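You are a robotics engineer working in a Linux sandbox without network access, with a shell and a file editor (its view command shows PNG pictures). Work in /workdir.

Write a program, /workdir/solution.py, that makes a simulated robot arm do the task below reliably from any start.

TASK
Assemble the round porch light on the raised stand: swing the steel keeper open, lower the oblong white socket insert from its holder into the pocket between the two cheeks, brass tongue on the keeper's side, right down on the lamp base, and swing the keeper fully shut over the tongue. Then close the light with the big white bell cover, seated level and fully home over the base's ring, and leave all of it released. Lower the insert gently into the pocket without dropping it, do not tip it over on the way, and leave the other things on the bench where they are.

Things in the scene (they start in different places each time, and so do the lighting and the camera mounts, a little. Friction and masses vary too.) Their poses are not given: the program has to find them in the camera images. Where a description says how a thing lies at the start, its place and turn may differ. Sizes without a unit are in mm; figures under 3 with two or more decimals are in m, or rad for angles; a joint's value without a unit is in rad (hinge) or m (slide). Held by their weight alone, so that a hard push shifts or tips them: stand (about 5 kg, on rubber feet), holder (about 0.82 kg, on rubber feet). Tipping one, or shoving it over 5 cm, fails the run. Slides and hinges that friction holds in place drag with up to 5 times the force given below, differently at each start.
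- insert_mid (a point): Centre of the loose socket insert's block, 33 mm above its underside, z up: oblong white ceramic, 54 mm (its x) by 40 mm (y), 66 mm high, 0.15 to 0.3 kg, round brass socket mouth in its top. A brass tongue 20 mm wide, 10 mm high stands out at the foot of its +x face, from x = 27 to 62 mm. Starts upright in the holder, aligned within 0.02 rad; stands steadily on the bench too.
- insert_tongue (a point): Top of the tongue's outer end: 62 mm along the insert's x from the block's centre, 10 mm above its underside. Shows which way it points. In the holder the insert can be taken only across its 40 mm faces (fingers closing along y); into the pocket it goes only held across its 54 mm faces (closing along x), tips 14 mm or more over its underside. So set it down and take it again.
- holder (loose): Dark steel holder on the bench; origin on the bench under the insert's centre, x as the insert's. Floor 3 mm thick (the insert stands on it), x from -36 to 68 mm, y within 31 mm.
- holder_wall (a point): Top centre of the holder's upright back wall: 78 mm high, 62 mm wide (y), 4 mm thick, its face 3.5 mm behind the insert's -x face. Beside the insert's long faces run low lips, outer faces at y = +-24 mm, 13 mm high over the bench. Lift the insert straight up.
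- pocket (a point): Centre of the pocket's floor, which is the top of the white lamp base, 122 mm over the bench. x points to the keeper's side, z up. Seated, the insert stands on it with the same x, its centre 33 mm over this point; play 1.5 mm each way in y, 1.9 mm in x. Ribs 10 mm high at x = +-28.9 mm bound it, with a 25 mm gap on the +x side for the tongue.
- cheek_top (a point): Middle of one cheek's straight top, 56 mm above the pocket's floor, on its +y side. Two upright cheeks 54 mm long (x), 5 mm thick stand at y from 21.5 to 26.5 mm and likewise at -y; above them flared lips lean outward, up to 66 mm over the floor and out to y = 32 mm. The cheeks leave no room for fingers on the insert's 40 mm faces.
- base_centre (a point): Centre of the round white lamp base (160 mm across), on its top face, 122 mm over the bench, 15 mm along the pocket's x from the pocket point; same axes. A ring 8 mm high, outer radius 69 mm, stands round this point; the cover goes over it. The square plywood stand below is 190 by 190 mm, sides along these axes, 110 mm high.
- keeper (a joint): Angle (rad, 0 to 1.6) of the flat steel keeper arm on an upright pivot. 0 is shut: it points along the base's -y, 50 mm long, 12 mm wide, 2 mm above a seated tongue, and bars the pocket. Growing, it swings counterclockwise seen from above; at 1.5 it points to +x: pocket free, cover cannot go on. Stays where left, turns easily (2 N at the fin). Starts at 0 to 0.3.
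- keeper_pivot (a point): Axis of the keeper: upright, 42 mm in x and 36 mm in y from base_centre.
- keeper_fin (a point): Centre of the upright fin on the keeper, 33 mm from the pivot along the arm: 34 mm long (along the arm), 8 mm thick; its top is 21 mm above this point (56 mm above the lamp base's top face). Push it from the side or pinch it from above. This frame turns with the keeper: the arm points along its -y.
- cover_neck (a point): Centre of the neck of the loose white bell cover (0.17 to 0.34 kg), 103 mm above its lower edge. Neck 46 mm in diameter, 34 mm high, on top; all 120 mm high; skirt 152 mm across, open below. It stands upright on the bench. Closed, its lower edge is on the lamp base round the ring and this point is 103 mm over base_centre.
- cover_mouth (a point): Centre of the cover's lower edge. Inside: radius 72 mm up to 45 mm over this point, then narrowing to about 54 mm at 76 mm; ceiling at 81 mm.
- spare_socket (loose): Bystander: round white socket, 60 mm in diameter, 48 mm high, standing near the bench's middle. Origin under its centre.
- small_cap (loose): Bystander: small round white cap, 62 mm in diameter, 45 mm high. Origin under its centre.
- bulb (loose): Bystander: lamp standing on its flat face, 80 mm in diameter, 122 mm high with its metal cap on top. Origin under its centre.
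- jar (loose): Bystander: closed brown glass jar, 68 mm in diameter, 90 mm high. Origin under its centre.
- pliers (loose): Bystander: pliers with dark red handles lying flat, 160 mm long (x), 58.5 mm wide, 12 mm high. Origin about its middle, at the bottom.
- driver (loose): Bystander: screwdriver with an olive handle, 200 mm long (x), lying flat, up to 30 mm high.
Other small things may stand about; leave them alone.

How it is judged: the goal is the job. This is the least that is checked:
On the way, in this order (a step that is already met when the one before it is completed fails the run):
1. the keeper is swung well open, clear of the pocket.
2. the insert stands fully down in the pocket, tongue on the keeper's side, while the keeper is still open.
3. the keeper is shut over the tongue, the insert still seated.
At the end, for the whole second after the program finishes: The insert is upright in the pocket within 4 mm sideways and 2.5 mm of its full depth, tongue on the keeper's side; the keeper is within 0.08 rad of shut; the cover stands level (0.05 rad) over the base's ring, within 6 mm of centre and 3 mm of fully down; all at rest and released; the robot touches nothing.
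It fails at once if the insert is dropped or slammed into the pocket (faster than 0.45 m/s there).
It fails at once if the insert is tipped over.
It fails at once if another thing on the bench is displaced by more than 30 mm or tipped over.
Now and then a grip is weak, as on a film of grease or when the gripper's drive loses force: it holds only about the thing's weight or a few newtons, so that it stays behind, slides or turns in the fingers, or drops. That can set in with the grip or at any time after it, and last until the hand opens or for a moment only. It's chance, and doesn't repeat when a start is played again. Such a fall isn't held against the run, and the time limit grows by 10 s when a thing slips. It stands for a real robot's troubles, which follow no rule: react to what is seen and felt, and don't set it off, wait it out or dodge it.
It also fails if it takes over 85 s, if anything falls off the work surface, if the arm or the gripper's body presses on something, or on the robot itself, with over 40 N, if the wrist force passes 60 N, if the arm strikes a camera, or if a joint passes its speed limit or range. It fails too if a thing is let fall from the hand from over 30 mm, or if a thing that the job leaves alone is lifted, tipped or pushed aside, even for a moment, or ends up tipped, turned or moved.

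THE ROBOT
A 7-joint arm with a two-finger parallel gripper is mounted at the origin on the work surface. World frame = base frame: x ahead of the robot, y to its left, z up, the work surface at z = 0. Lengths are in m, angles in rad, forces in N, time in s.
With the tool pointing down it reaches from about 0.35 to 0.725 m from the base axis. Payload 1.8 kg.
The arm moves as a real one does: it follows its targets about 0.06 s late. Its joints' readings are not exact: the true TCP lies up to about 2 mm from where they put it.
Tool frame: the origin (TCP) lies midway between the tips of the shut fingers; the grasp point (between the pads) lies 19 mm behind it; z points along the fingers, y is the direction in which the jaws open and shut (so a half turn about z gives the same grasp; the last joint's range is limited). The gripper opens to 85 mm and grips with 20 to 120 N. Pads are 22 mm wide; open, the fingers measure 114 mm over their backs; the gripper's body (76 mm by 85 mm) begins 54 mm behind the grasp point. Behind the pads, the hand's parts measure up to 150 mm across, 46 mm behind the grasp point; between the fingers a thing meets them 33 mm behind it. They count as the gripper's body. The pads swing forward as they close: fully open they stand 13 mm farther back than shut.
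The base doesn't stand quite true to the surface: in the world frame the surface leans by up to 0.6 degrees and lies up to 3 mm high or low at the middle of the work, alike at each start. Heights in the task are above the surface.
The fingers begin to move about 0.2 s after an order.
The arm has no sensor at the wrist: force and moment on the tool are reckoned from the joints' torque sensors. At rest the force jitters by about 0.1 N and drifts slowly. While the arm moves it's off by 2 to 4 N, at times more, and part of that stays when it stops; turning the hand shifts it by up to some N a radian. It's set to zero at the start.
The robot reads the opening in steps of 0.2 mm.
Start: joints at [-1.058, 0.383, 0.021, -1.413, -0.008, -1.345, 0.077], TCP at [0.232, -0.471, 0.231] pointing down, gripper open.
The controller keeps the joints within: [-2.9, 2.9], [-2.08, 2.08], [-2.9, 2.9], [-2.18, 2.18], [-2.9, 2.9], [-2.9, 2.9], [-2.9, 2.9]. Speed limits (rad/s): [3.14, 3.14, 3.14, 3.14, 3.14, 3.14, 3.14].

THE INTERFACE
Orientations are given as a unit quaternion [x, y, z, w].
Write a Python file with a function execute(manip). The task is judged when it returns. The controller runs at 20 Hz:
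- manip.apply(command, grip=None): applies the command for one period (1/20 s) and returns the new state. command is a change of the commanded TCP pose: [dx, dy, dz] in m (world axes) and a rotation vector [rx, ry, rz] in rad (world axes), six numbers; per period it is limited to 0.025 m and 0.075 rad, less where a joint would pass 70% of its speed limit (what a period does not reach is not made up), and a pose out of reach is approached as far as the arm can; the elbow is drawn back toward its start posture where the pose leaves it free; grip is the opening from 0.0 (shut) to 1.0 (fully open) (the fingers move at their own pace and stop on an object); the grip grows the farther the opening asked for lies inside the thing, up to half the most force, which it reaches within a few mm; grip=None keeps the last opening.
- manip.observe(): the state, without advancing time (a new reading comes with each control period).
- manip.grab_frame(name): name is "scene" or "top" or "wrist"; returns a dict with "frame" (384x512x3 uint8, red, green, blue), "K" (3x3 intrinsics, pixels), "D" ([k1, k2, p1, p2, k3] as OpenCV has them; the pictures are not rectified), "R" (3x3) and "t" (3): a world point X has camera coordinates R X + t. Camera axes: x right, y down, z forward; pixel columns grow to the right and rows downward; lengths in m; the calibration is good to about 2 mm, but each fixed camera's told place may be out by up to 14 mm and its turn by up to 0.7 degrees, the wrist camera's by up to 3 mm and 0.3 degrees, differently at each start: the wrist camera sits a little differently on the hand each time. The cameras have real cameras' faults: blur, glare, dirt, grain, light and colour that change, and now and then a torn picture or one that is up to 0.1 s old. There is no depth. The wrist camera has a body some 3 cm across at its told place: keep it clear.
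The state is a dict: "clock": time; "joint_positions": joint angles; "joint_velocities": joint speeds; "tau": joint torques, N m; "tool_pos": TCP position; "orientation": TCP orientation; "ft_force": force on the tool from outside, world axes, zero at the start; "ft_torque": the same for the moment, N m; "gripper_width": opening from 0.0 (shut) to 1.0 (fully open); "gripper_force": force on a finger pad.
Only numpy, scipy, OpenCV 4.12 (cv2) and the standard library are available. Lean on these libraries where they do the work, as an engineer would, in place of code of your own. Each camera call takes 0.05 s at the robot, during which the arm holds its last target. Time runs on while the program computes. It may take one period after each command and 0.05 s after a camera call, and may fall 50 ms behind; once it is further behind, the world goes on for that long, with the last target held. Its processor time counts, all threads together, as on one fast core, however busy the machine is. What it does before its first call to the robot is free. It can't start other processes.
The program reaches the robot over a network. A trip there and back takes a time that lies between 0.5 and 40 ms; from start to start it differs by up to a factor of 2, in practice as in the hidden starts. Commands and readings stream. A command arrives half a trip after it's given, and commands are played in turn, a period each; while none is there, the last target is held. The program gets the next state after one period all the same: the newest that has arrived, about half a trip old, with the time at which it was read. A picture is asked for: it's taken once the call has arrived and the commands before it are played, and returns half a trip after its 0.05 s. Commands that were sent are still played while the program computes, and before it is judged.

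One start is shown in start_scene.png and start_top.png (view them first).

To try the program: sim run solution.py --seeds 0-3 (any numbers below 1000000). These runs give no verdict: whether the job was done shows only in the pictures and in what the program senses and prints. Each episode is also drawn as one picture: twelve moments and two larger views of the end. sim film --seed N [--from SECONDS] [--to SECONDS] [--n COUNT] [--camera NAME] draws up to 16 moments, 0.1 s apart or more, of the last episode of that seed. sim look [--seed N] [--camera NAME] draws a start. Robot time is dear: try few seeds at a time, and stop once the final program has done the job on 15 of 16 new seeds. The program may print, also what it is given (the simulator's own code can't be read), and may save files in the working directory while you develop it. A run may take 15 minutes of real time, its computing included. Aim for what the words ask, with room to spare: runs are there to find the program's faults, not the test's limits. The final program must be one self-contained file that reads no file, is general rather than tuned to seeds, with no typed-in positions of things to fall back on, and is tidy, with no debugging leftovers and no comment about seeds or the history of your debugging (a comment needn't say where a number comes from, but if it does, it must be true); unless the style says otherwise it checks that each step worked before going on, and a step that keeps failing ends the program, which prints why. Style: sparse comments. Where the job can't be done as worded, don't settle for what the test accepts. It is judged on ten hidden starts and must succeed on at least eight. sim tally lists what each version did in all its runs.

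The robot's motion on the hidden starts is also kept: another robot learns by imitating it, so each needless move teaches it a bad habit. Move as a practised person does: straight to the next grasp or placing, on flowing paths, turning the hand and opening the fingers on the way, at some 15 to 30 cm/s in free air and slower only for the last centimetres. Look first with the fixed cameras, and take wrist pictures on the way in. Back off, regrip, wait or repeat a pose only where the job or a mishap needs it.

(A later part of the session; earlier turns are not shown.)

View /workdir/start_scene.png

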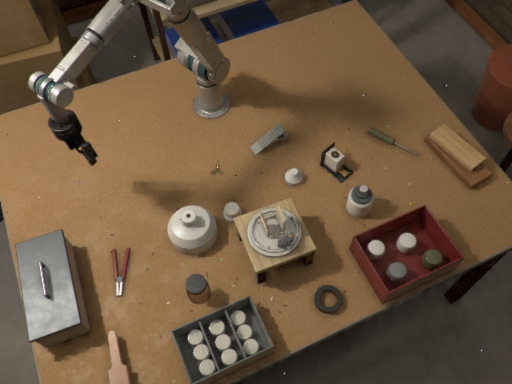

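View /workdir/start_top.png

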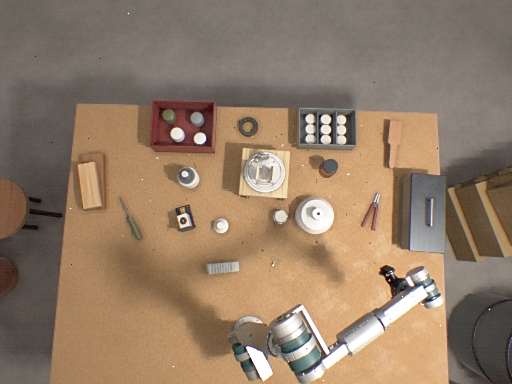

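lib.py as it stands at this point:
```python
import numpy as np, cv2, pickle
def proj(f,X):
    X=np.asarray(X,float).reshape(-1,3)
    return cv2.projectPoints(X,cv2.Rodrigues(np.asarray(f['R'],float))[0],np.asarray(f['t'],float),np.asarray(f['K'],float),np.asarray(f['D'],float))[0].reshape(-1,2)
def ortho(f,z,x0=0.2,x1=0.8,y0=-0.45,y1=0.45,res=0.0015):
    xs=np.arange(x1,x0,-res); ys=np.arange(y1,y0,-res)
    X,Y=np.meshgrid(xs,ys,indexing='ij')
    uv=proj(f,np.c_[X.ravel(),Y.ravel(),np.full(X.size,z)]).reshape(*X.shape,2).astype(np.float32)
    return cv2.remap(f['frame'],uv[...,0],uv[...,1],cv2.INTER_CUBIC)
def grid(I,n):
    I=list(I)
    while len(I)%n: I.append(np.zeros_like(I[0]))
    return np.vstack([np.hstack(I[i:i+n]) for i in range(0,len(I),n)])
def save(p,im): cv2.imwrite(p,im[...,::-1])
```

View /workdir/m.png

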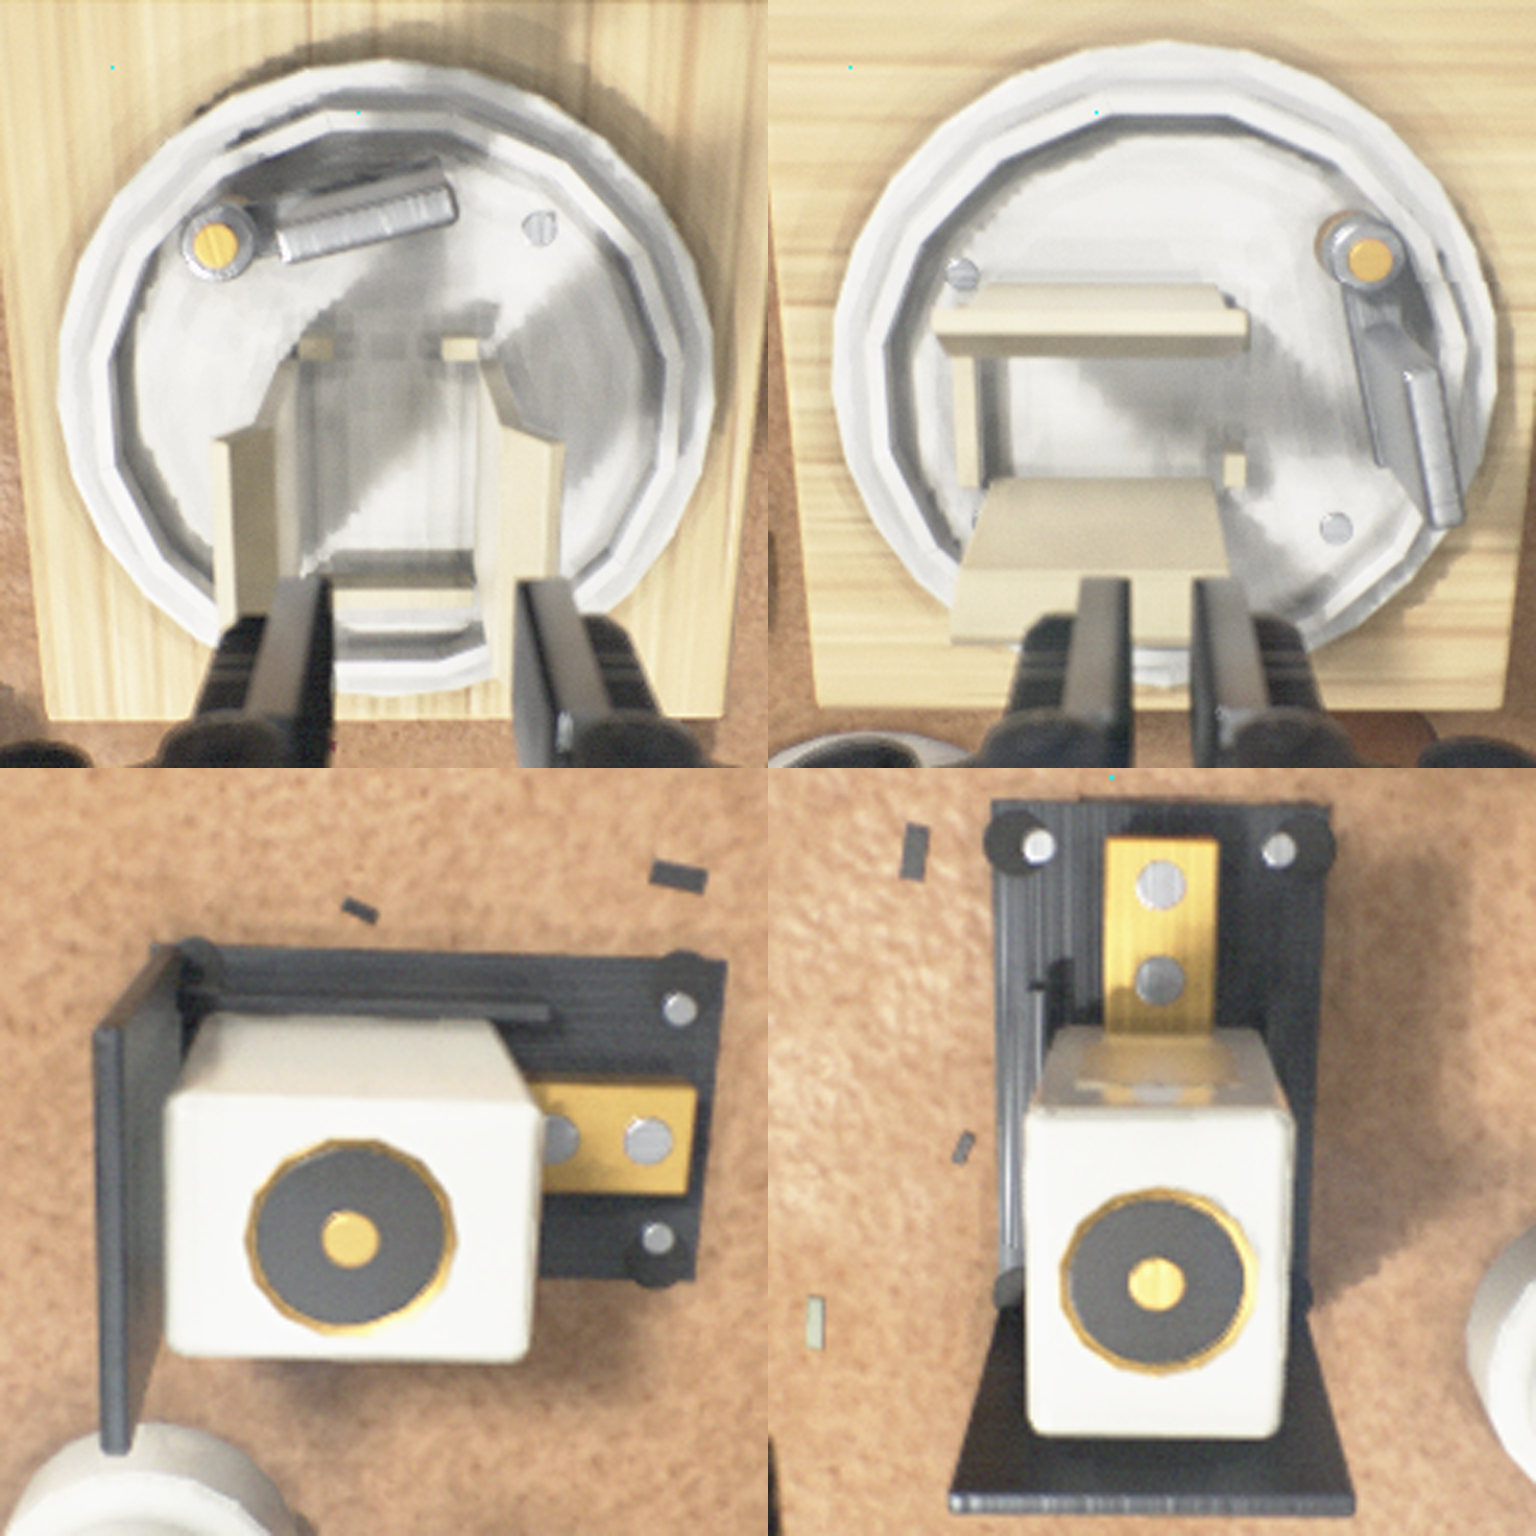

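```bash
cd /workdir; cat > t1.py <<'E'
from lib import *
from scipy.optimize import least_squares
np.set_printoptions(precision=1,suppress=True)
log,fr=pickle.load(open('d/survey.pkl','rb'))
def blob(i,u,v,kind,r=14):
    im=fr[i]['frame'].astype(float)[v-r:v+r+1,u-r:u+r+1]
    a=(im[...,0]-im[...,2]) if kind=='b' else -im.mean(2)
    th=(a[r-1:r+2,r-1:r+2].mean()+np.percentile(a,25))/2
    n,l=cv2.connectedComponents((a>th).astype(np.uint8)); y,x=np.nonzero(l==l[r,r])
    return np.array([x.mean()+u-r,y.mean()+v-r]),np.sqrt(len(x)/np.pi)
def tri(obs,kind,r=14):
    b=[(i,*blob(i,u,v,kind,r)) for i,u,v in obs]
    s=least_squares(lambda X:np.concatenate([proj(fr[i],X)[0]-c for i,c,_ in b]),[.5,0,.1])
    print(s.x*1e3,s.fun,[round(1e3*r*(fr[i]['R']@s.x+fr[i]['t'])[2]/368,1) for i,c,r in b])
tri([(6,198,121),(7,191,132),(8,330,136),(9,222,223),(10,249,242)],'b')
tri([(12,246,170),(13,251,219),(14,257,208),(15,239,108)],'b')
tri([(0,248,185),(1,251,222),(6,488,267)],'d',20)
G=[pickle.load(open(f'd/g{i}.pkl','rb')) for i in range(12)]
save('m.png',grid([cv2.resize(np.hstack([g['wrist']['frame'][245:335,100:175],g['wrist']['frame'][245:335,350:425]]),None,fx=3,fy=3,interpolation=cv2.INTER_CUBIC) for g in G],4))
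save('m2.png',grid([cv2.resize(fr[6]['frame'][150:310,352:512],None,fx=4,fy=4,interpolation=cv2.INTER_CUBIC),cv2.resize(fr[1]['frame'][60:300,130:370],(640,640),interpolation=cv2.INTER_CUBIC)],2))
print([(g['top']['frame'].mean().round(),g['top2']['frame'].mean().round()) for g in G])
E
python3 t1.py
```

View /workdir/m.png

View /workdir/m2.png

```text
[668.1 -49.5 148.4] [-0.5  0.3 -1.4  0.3 -2.   1.7 -1.  -0.1 -1.8 -0.7] [np.float64(4.5), np.float64(4.6), np.float64(4.6), np.float64(4.4), np.float64(4.5)]
[529.7 246.3  70.4] [-0.9 -0.5 -3.  -0.6 -1.7  0.  -3.1  1.3] [np.float64(4.4), np.float64(4.2), np.float64(4.0), np.float64(4.3)]
[ 442.1 -277.2  116. ] [ 0.4  0.3 -0.3 -0.2  0.1 -0. ] [np.float64(6.7), np.float64(6.7), np.float64(6.4)]
[(np.float64(143.0), np.float64(144.0)), (np.float64(123.0), np.float64(123.0)), (np.float64(125.0), np.float64(124.0)), (np.float64(153.0), np.float64(153.0)), (np.float64(134.0), np.float64(134.0)), (np.float64(131.0), np.float64(130.0)), (np.float64(161.0), np.float64(161.0)), (np.float64(134.0), np.float64(136.0)), (np.float64(119.0), np.float64(121.0)), (np.float64(186.0), np.float64(186.0)), (np.float64(203.0), np.float64(204.0)), (np.float64(145.0), np.float64(145.0))]
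```

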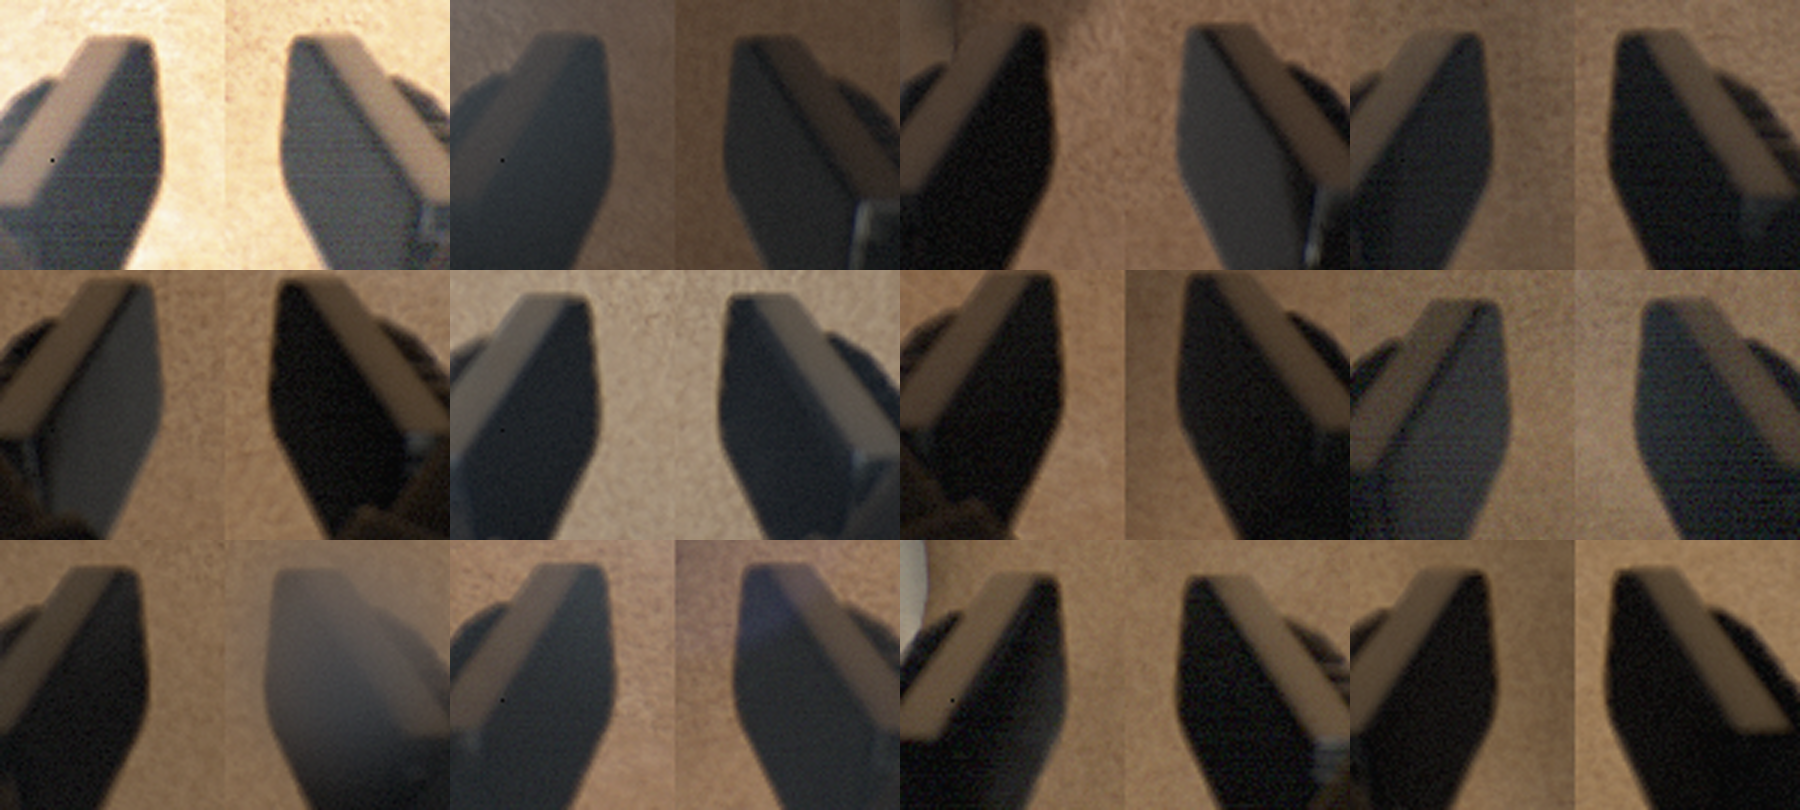

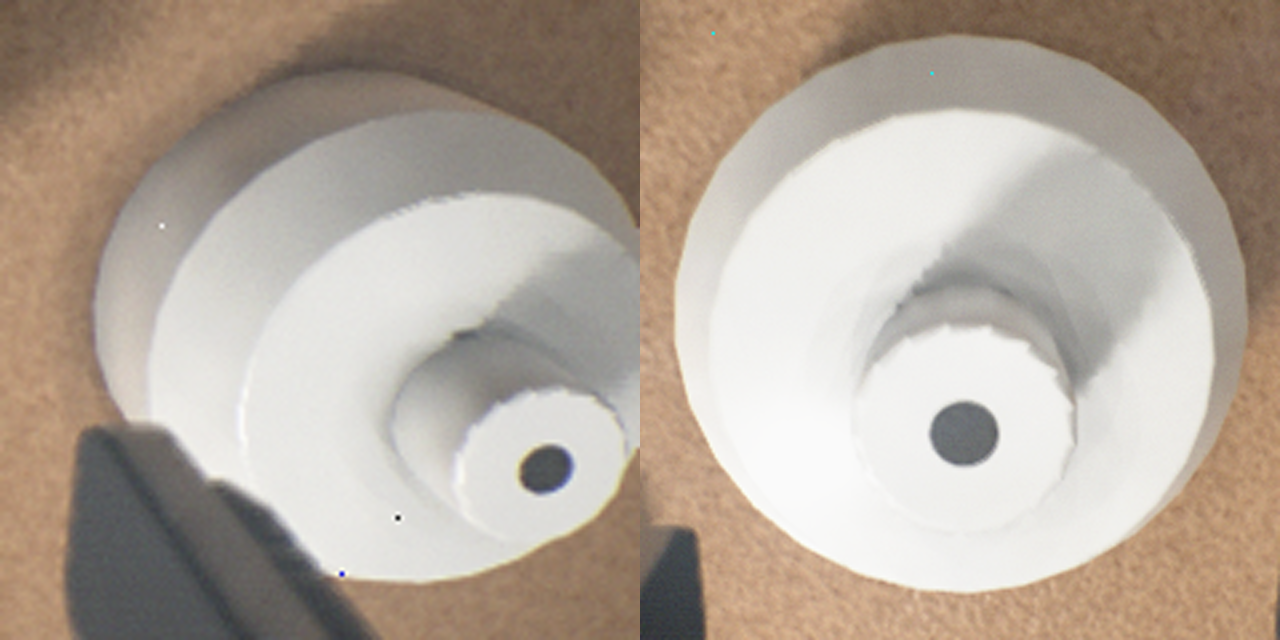

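```bash
cd /workdir; cat > vis.py <<'E'
"""Assemble the porch light: open the keeper, seat the insert, shut the keeper, fit the cover."""
import cv2
import numpy as np
from scipy.ndimage import map_coordinates
from scipy.optimize import least_squares
from scipy.spatial.transform import Rotation

cv2.setNumThreads(1)

MM = 1e-3
UP = np.array([0.0, 0.0, 1.0])
QUARTER = np.pi / 2

# ---------------------------------------------------------------- geometry
# A pose is [x, y, z, yaw, pitch, roll]. The hand's frame is the tool's, turned over so that z is up.

BASE_TOP = 122 * MM
POCKET = np.array([-15, 0, 122]) * MM
PIVOT = np.array([42, 36, 122]) * MM
INSERT_HEIGHT = 66 * MM
HOLDER_FLOOR = 3 * MM
COVER_HEIGHT = 120 * MM
FULL_OPENING = 85 * MM


def pose_of(x=0.0, y=0.0, z=0.0, yaw=0.0):
    return np.array([x, y, z, yaw, 0.0, 0.0])


def matrix(pose):
    m = np.eye(4)
    m[:3, :3] = Rotation.from_euler("ZYX", pose[3:]).as_matrix()
    m[:3, 3] = pose[:3]
    return m


def unmatrix(m):
    return np.r_[m[:3, 3], Rotation.from_matrix(m[:3, :3]).as_euler("ZYX")]


def carry(m, points):
    return np.asarray(points) @ m[:3, :3].T + m[:3, 3]


def wrap(angle):
    return (angle + np.pi) % (2 * np.pi) - np.pi


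def unit(v):
    return v / np.linalg.norm(v, axis=-1, keepdims=True)


# ---------------------------------------------------------------- edge models
# A model has rows [point, tangent, outward normal, colour]; the colour is the mix of
# red, green and blue that is stronger inside the edge than outside. Sizes are in mm.

WHITE = (-0.6, 0.0, 1.0)
WOOD = (-0.4, 1.0, 0.0)
BRASS = (0.6, 0.2, -0.8)
DARK = (-0.7, -0.3, 0.0)
DIM = (-0.2, -0.3, -0.5)


def edges(points, tangents, normals, colour):
    parts = np.broadcast_arrays(points * MM, tangents, normals, colour)
    return np.stack(parts, axis=1).astype(float)


def line(a, b, normal, colour, step=3.0):
    a, b = np.array(a, float), np.array(b, float)
    n = max(2, round(np.linalg.norm(b - a) / step))
    return edges(np.linspace(a, b, n), unit(b - a), normal, colour)


def circle(radius, z, colour, n, centre=(0, 0)):
    a = np.arange(n) * 2 * np.pi / n
    normals = np.c_[np.cos(a), np.sin(a), np.zeros(n)]
    return edges(normals * radius + [*centre, z], np.cross(UP, normals), normals, colour)


def rectangle(x0, x1, y0, y1, z, colour, step=3.0, corner=3.0):
    xa, xb, ya, yb = x0 + corner, x1 - corner, y0 + corner, y1 - corner
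    return np.vstack([line((xa, y0, z), (xb, y0, z), (0, -1, 0), colour, step),
                      line((xa, y1, z), (xb, y1, z), (0, 1, 0), colour, step),
                      line((x0, ya, z), (x0, yb, z), (-1, 0, 0), colour, step),
                      line((x1, ya, z), (x1, yb, z), (1, 0, 0), colour, step)])


def box(x0, x1, y0, y1, z0, z1):
    return np.array([[x0, y0, z0], [x1, y1, z1]]) * MM


class Model:
    def __init__(self, parts, solids=()):
        self.edges = np.vstack(parts)
        self.solids = solids


PIVOT_CAP = circle(4.5, 149, BRASS, 12, (42, 36))
CHEEKS = [box(-42, 12, 21, 32, 122, 188), box(-42, 12, -32, -21, 122, 188)]
INSERT_BLOCK = box(-26, 26, -19, 19, 0, 65)

STAND_OUTLINE = Model([rectangle(-95, 95, -95, 95, 110, WOOD, 6), circle(79.7, 122, WHITE, 72)])
STAND = Model([STAND_OUTLINE.edges, PIVOT_CAP], CHEEKS)
INSERT_TOP = Model([rectangle(-27, 27, -20, 20, 66, WHITE, 2.5), circle(14, 66, DARK, 28),
                    circle(4.2, 66, BRASS, 10)])
INSERT = Model([INSERT_TOP.edges, rectangle(27, 62, -10, 10, 10, BRASS, 2.5)], [INSERT_BLOCK])
HOLDER = Model([rectangle(-36, 68, -31, 31, 0, DARK, 5), rectangle(-27, 27, -20, 20, 66, WHITE, 4),
                circle(14, 66, DARK, 16), rectangle(27, 62, -10, 10, 10, BRASS, 5)])
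COVER = Model([circle(75.7, 0, WHITE, 60), circle(75.7, 47, WHITE, 60), circle(6.8, 120, DARK, 24)])
PADS = Model([part for s in (-1, 1) for part in (
    line((-9, s * 42.5, 13), (9, s * 42.5, 13), (0, -s, 0), DARK, 1.0),
    line((11, s * 44, 13), (11, s * 48, 13), (1, 0, 0), DARK, 0.4),
    line((-11, s * 42.5, 16), (-11, s * 42.5, 36), (0, -s, 0), DARK, 1.5))])


def hand_solids(width):
    half = width / MM / 2
    back = 13 * (width / FULL_OPENING) ** 2
    right = [box(-14, 14, half - 1.5, half + 17, back - 2, 55), box(-20, 20, half, 76, back + 38, 80)]
    return right + [b[::-1] * [-1, -1, 1] * [-1, 1, 1] for b in right]


# ---------------------------------------------------------------- vision

class View:
    """A rectified picture, the pose of its camera and the solids that block its sight."""

    def __init__(self, image, K, to_camera, blockers=()):
        self.image, self.K, self.to_camera, self.blockers = image, K, to_camera, list(blockers)
        self.eye = np.linalg.inv(to_camera)[:3, 3]

    @classmethod
    def of(cls, shot):
        K, to_camera = np.array(shot["K"], float), np.eye(4)
        to_camera[:3, :3], to_camera[:3, 3] = shot["R"], shot["t"]
        image = cv2.undistort(shot["frame"], K, np.array(shot["D"], float))
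        return cls(cv2.GaussianBlur(image.astype(np.float32), (0, 0), 0.7), K, to_camera)

    def seen_from(self, frame):
        """The same view, with world coordinates replaced by those of the given frame."""
        return View(self.image, self.K, self.to_camera @ frame)

    def project(self, points):
        p = carry(self.to_camera, points) @ self.K.T
        return p[..., :2] / p[..., 2:]

    def sample(self, pixels):
        return cv2.remap(self.image, pixels.astype(np.float32), None, cv2.INTER_LINEAR,
                         borderMode=cv2.BORDER_REPLICATE)

    def plan(self, corner, cell, shape, z):
        """The picture laid on the plane at height z; columns run along x, rows along y."""
        grid = np.array([[cell, 0, corner[0]], [0, cell, corner[1]], [0, 0, z], [0, 0, 1]])
        return cv2.warpPerspective(self.image, self.K @ self.to_camera[:3] @ grid, shape,
                                   flags=cv2.INTER_LINEAR | cv2.WARP_INVERSE_MAP,
                                   borderMode=cv2.BORDER_REPLICATE)

    def visible(self, model, pose):
        frame = matrix(pose)
        points = carry(frame, model.edges[:, 0])
        pixels = self.project(points)
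        seen = np.all((pixels > 6) & (pixels < np.array(self.image.shape[1::-1]) - 7), axis=1)
        for solid_frame, solids in [(frame, model.solids), *self.blockers]:
            inverse = np.linalg.inv(solid_frame)
            eye = carry(inverse, self.eye)
            rays = carry(inverse, points) - eye + 1e-9
            for solid in solids:
                hits = (solid[:, None] - eye) / rays
                enter, leave = hits.min(0).max(1), hits.max(0).min(1)
                seen &= (enter > leave) | (enter > 1) | (leave < 0)
        if model is COVER:
            # The skirt's outline is its lower rim on the near side and its upper rim on the far side.
            facing = np.sum((model.edges[:, 2] @ frame[:3, :3].T) * unit(self.eye - points), axis=1)
            height = model.edges[:, 0, 2]
            seen &= np.where(height == 0, facing > 0, (facing < 0) | (height > COVER_HEIGHT / 2))
        return model.edges[seen]

    def profiles(self, rows, pose, reach):
        """Pixel, outward direction and colour contrast across each edge, in half-pixel steps."""
        frame = matrix(pose)
        pixel, ahead, outside = (self.project(carry(frame, rows[:, 0] + MM * d))
                                 for d in (0, rows[:, 1], rows[:, 2]))
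        normal = unit(ahead - pixel)[:, ::-1] * [1, -1]
        normal *= np.where(np.sum(normal * (outside - pixel), axis=1, keepdims=True) < 0, -1, 1)
        offsets = np.arange(-reach - 1, reach + 1.25, 0.5)
        colours = self.sample(pixel[:, None] + normal[:, None] * offsets[:, None])
        return pixel, normal, colours[:, :-4] - colours[:, 4:]

    def search(self, model, z, low, high, yaws, cell):
        """Best edge match, and its yaw, for each cell of the area from low to high."""
        rows = model.edges
        pad = int(np.linalg.norm(rows[:, 0, :2], axis=1).max() / cell) + 2
        shape = np.round((np.array(high) - low) / cell).astype(int) + 1
        scores = np.zeros((len(yaws), shape[1], shape[0]), np.float32)
        layers, member = np.unique(np.c_[rows[:, 0, 2], rows[:, 3]], axis=0, return_inverse=True)
        for index, (height, *colour) in enumerate(layers):
            plan = self.plan(np.array(low) - pad * cell, cell, shape + 2 * pad, z + height)
            plan = plan @ np.float32(colour)
            slope = np.stack([cv2.Sobel(plan, -1, 1, 0), cv2.Sobel(plan, -1, 0, 1)])
            size = np.hypot(*slope)
            slope /= size + cv2.blur(size, (25, 25)) + 2
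            layer = rows[member.ravel() == index]
            for score, yaw in zip(scores, yaws):
                turn = matrix(pose_of(yaw=yaw))[:2, :2]
                cells = np.round(layer[:, 0, :2] @ turn.T / cell).astype(int) + pad
                for (i, j), (nx, ny) in zip(cells, (layer[:, 2, :2] @ turn.T).tolist()):
                    window = slope[:, j:j + shape[1], i:i + shape[0]]
                    score -= nx * window[0] + ny * window[1]
        return scores.max(0) / len(rows), np.asarray(yaws)[scores.argmax(0)]

    def find(self, model, guess, reach, yaws, cell=1.5 * MM):
        low = guess[:2] - reach
        score, yaw = self.search(model, guess[2], low, guess[:2] + reach, yaws, cell)
        j, i = np.unravel_index(score.argmax(), score.shape)
        return pose_of(*(low + cell * np.array([i, j])), guess[2], yaw[j, i]), score[j, i]

    def fit(self, model, guess, spread, reaches=(6, 3, 2)):
        """Pose whose edges lie on the picture's, and the share of visible edges that agree."""
        pose = guess
        for reach in reaches:
            rows = self.visible(model, pose)
            if len(rows) < 15:
                return guess, 0.0
            pixel, normal, contrast = self.profiles(rows, pose, reach)
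            contrast = np.einsum("nkc,nc->nk", contrast, rows[:, 3])
            peak = contrast[:, 1:-1].argmax(1) + 1
            before, top, after = (contrast[np.arange(len(rows)), peak + d] for d in (-1, 0, 1))
            shift = np.clip((after - before) / np.maximum(2 * (2 * top - before - after), 1e-3), -1, 1)
            target = pixel + normal * ((peak + shift) / 2 - reach)[:, None]
            strength = np.maximum(top, 0) * (top >= np.maximum(before, after))
            weight = strength / (strength + 8)

            def misses(p):
                return np.sum((self.project(carry(matrix(p), rows[:, 0])) - target) * normal, axis=1)

            def residuals(p):
                miss = misses(p) / 0.5
                return np.r_[weight * np.sign(miss) * np.sqrt(np.log1p(miss ** 2)), (p - guess) / spread]

            pose = least_squares(residuals, pose, x_scale=spread, max_nfev=8, ftol=1e-3).x
        return pose, np.mean((np.abs(misses(pose)) < 1) & (weight > 0.35))
E
cat > dbg.py <<'E'
from lib import *
def draw(v,items,crop=None,k=2,size=None):
    im=cv2.resize(np.clip(v.image,0,255).astype(np.uint8),None,fx=k,fy=k,interpolation=cv2.INTER_CUBIC)
    import vis
    allp=[]
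    for m,p in items:
        px=v.project(vis.carry(vis.matrix(p),v.visible(m,p)[:,0])); allp.append(px)
        for u in px: cv2.circle(im,tuple(np.round(((u+.5)*k-.5)*16).astype(int).tolist()),14,(0,255,0),-1,cv2.LINE_AA,4)
    if crop:
        a=np.vstack(allp); c=(a.max(0)+a.min(0))/2*k; h=(a.max(0)-a.min(0)).max()*k*.6
        im=cv2.resize(cv2.getRectSubPix(im,(int(2*h),int(2*h)),tuple(c)),(crop,crop),interpolation=cv2.INTER_AREA)
    return im
E
cat > t2.py <<'E'
from dbg import *
from vis import *
import time
np.set_printoptions(precision=1,suppress=True,linewidth=150)
G=[pickle.load(open(f'd/g{i}.pkl','rb')) for i in range(12)]
log,fr=pickle.load(open('d/survey.pkl','rb'))
def handm(s):
    m=np.eye(4); m[:3,:3]=Rotation.from_quat(s['orientation']).as_matrix()*[1,-1,-1]; m[:3,3]=s['tool_pos']; return m
mount=View.of(fr[0]).to_camera@handm(fr[0]['s'])
I=[]
sp=np.array([2e-3,2e-3,2e-3,.003,.0005,.0005])
for f in [g['wrist'] for g in G]+[fr[i] for i in (0,1,6,10,12,13,14)]:
    v=View.of(f); v=View(v.image,v.K,mount)
    t=time.time();p,q=v.fit(PADS,pose_of(),sp,(9,4,2,2)); print(p*1e3,round(q,2),round(time.time()-t,3)); I.append(draw(v,[(PADS,p)],k=3)[700:1050,300:1260])
save('m.png',grid(I[:8],2))
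v=View.of(fr[0]); v=View(v.image,v.K,mount); pp,q=v.fit(PADS,pose_of(),sp,(9,4,2,2))
true=mount@matrix(pp)
I=[]
for i,m,g in [(0,COVER,(.444,-.276,0,0)),(1,COVER,(.444,-.276,0,0))]+[(i,STAND,(.62,-.074,0,-.28)) for i in range(6,12)]+[(i,INSERT,(.536,.244,.003,-.08)) for i in range(12,16)]:
    v=View.of(fr[i]); hand=np.linalg.inv(v.to_camera)@mount
    v=View(v.image,v.K,true@np.linalg.inv(hand),[(hand,hand_solids(fr[i]['s']['gripper_width']*.085))])
    t=time.time();p0,s=v.find(m,pose_of(*g),.025,g[3]+np.arange(-2,3)*.04 if m is not COVER else [0],.002);t1=time.time()
    p,q=v.fit(m,p0,np.array([.005,.005,.005,.05,.01,.01])); print(i,p0[:4]*1e3,round(s,2),p*1e3,round(q,2),round(t1-t,3),round(time.time()-t1,3))
    I.append(draw(v,[(m,p)],480,3))
save('m2.png',grid(I,4))
E
python3 t2.py
```

View /workdir/m.png

View /workdir/m2.png

```text
[ 0.4 -1.9  2.8  5.2 -0.   0.1] 0.76 0.026
[-0.5 -1.5  1.1 -0.4 -0.  -0. ] 0.74 0.032
[ 1.9 -1.1  3.   1.7 -0.   0. ] 0.73 0.032
[-1.   0.9  2.2  4.3  0.   0.1] 0.66 0.031
[ 2.2 -1.1 -0.6  1.1 -0.   0. ] 0.74 0.027
[ 0.2 -0.2  2.5 -0.   0.  -0. ] 0.65 0.029
[ 2.5 -1.7  0.6 -4.1  0.  -0.1] 0.67 0.043
[ 0.  -1.9  3.8  0.7  0.  -0. ] 0.66 0.03
[ 0.8  0.1  2.1 -1.8  0.  -0. ] 0.74 0.028
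[ 0.3 -2.2  2.5 -0.   0.  -0. ] 0.66 0.038
[-0.6 -1.9  0.9 -2.6 -0.  -0.1] 0.76 0.026
[ 0.   0.9  0.5  1.9 -0.   0.1] 0.74 0.033
[-1.  -1.8  2.6 -5.   0.  -0.1] 0.71 0.032
[ 0.3 -1.9  2.6  5.5  0.   0.2] 0.72 0.03
[ 0.1 -1.9  2.5  6.2  0.   0.2] 0.7 0.03
[ 0.1 -2.   2.8  0.2 -0.   0. ] 0.74 0.027
[-1.3 -1.8  2.6 -0.2  0.  -0.1] 0.8 0.039
[ 0.5 -2.   3.   4.9 -0.   0.2] 0.72 0.029
[ 0.1 -1.9  2.7  4.2  0.   0.1] 0.73 0.027
0 [ 445. -277.    0.    0.] 0.61 [ 444.9 -275.    -2.5   -0.     1.9   11.6] 1.0 0.006 0.017
1 [ 445. -277.    0.    0.] 0.59 [ 444.5 -275.3   -2.2   -0.     5.9   13.1] 1.0 0.005 0.014
6 [ 619.  -71.    0. -280.] 0.62 [ 619.3  -69.2   -6.4 -287.6   -3.5    9.3] 0.92 0.015 0.022
7 [ 619.  -71.    0. -280.] 0.5 [ 618.5  -69.6   -6.3 -288.4    1.7    7.3] 0.83 0.014 0.015
8 [ 617.  -69.    0. -280.] 0.53 [ 617.8  -69.9   -6.2 -285.1    0.9    2.2] 0.94 0.011 0.012
9 [ 619.  -73.    0. -280.] 0.47 [ 619.3  -70.6   -6.1 -286.8   -3.8    5.1] 0.85 0.015 0.02
10 [ 619.  -73.    0. -280.] 0.49 [ 619.5  -70.8   -6.1 -288.    -6.7    7.1] 0.87 0.015 0.02
11 [ 621.  -71.    0. -280.] 0.37 [ 620.4  -69.4   -6.5 -291.9  -19.3   14.3] 0.98 0.011 0.016
12 [531. 247.   3. -80.] 0.67 [ 530.3  247.7   -7.3 -102.   -27.9    4.5] 0.92 0.011 0.017
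13 [ 531.  247.    3. -120.] 0.63 [ 530.4  246.7   -4.2 -101.   -21.     4.7] 0.82 0.012 0.02
14 [ 529.  249.    3. -120.] 0.65 [529.8 245.7  -5.  -98.3 -13.1  -6.3] 0.82 0.01 0.016
15 [ 527.  247.    3. -120.] 0.61 [ 530.   245.8   -5.6 -101.7  -19.2   -3.1] 0.89 0.011 0.02
```

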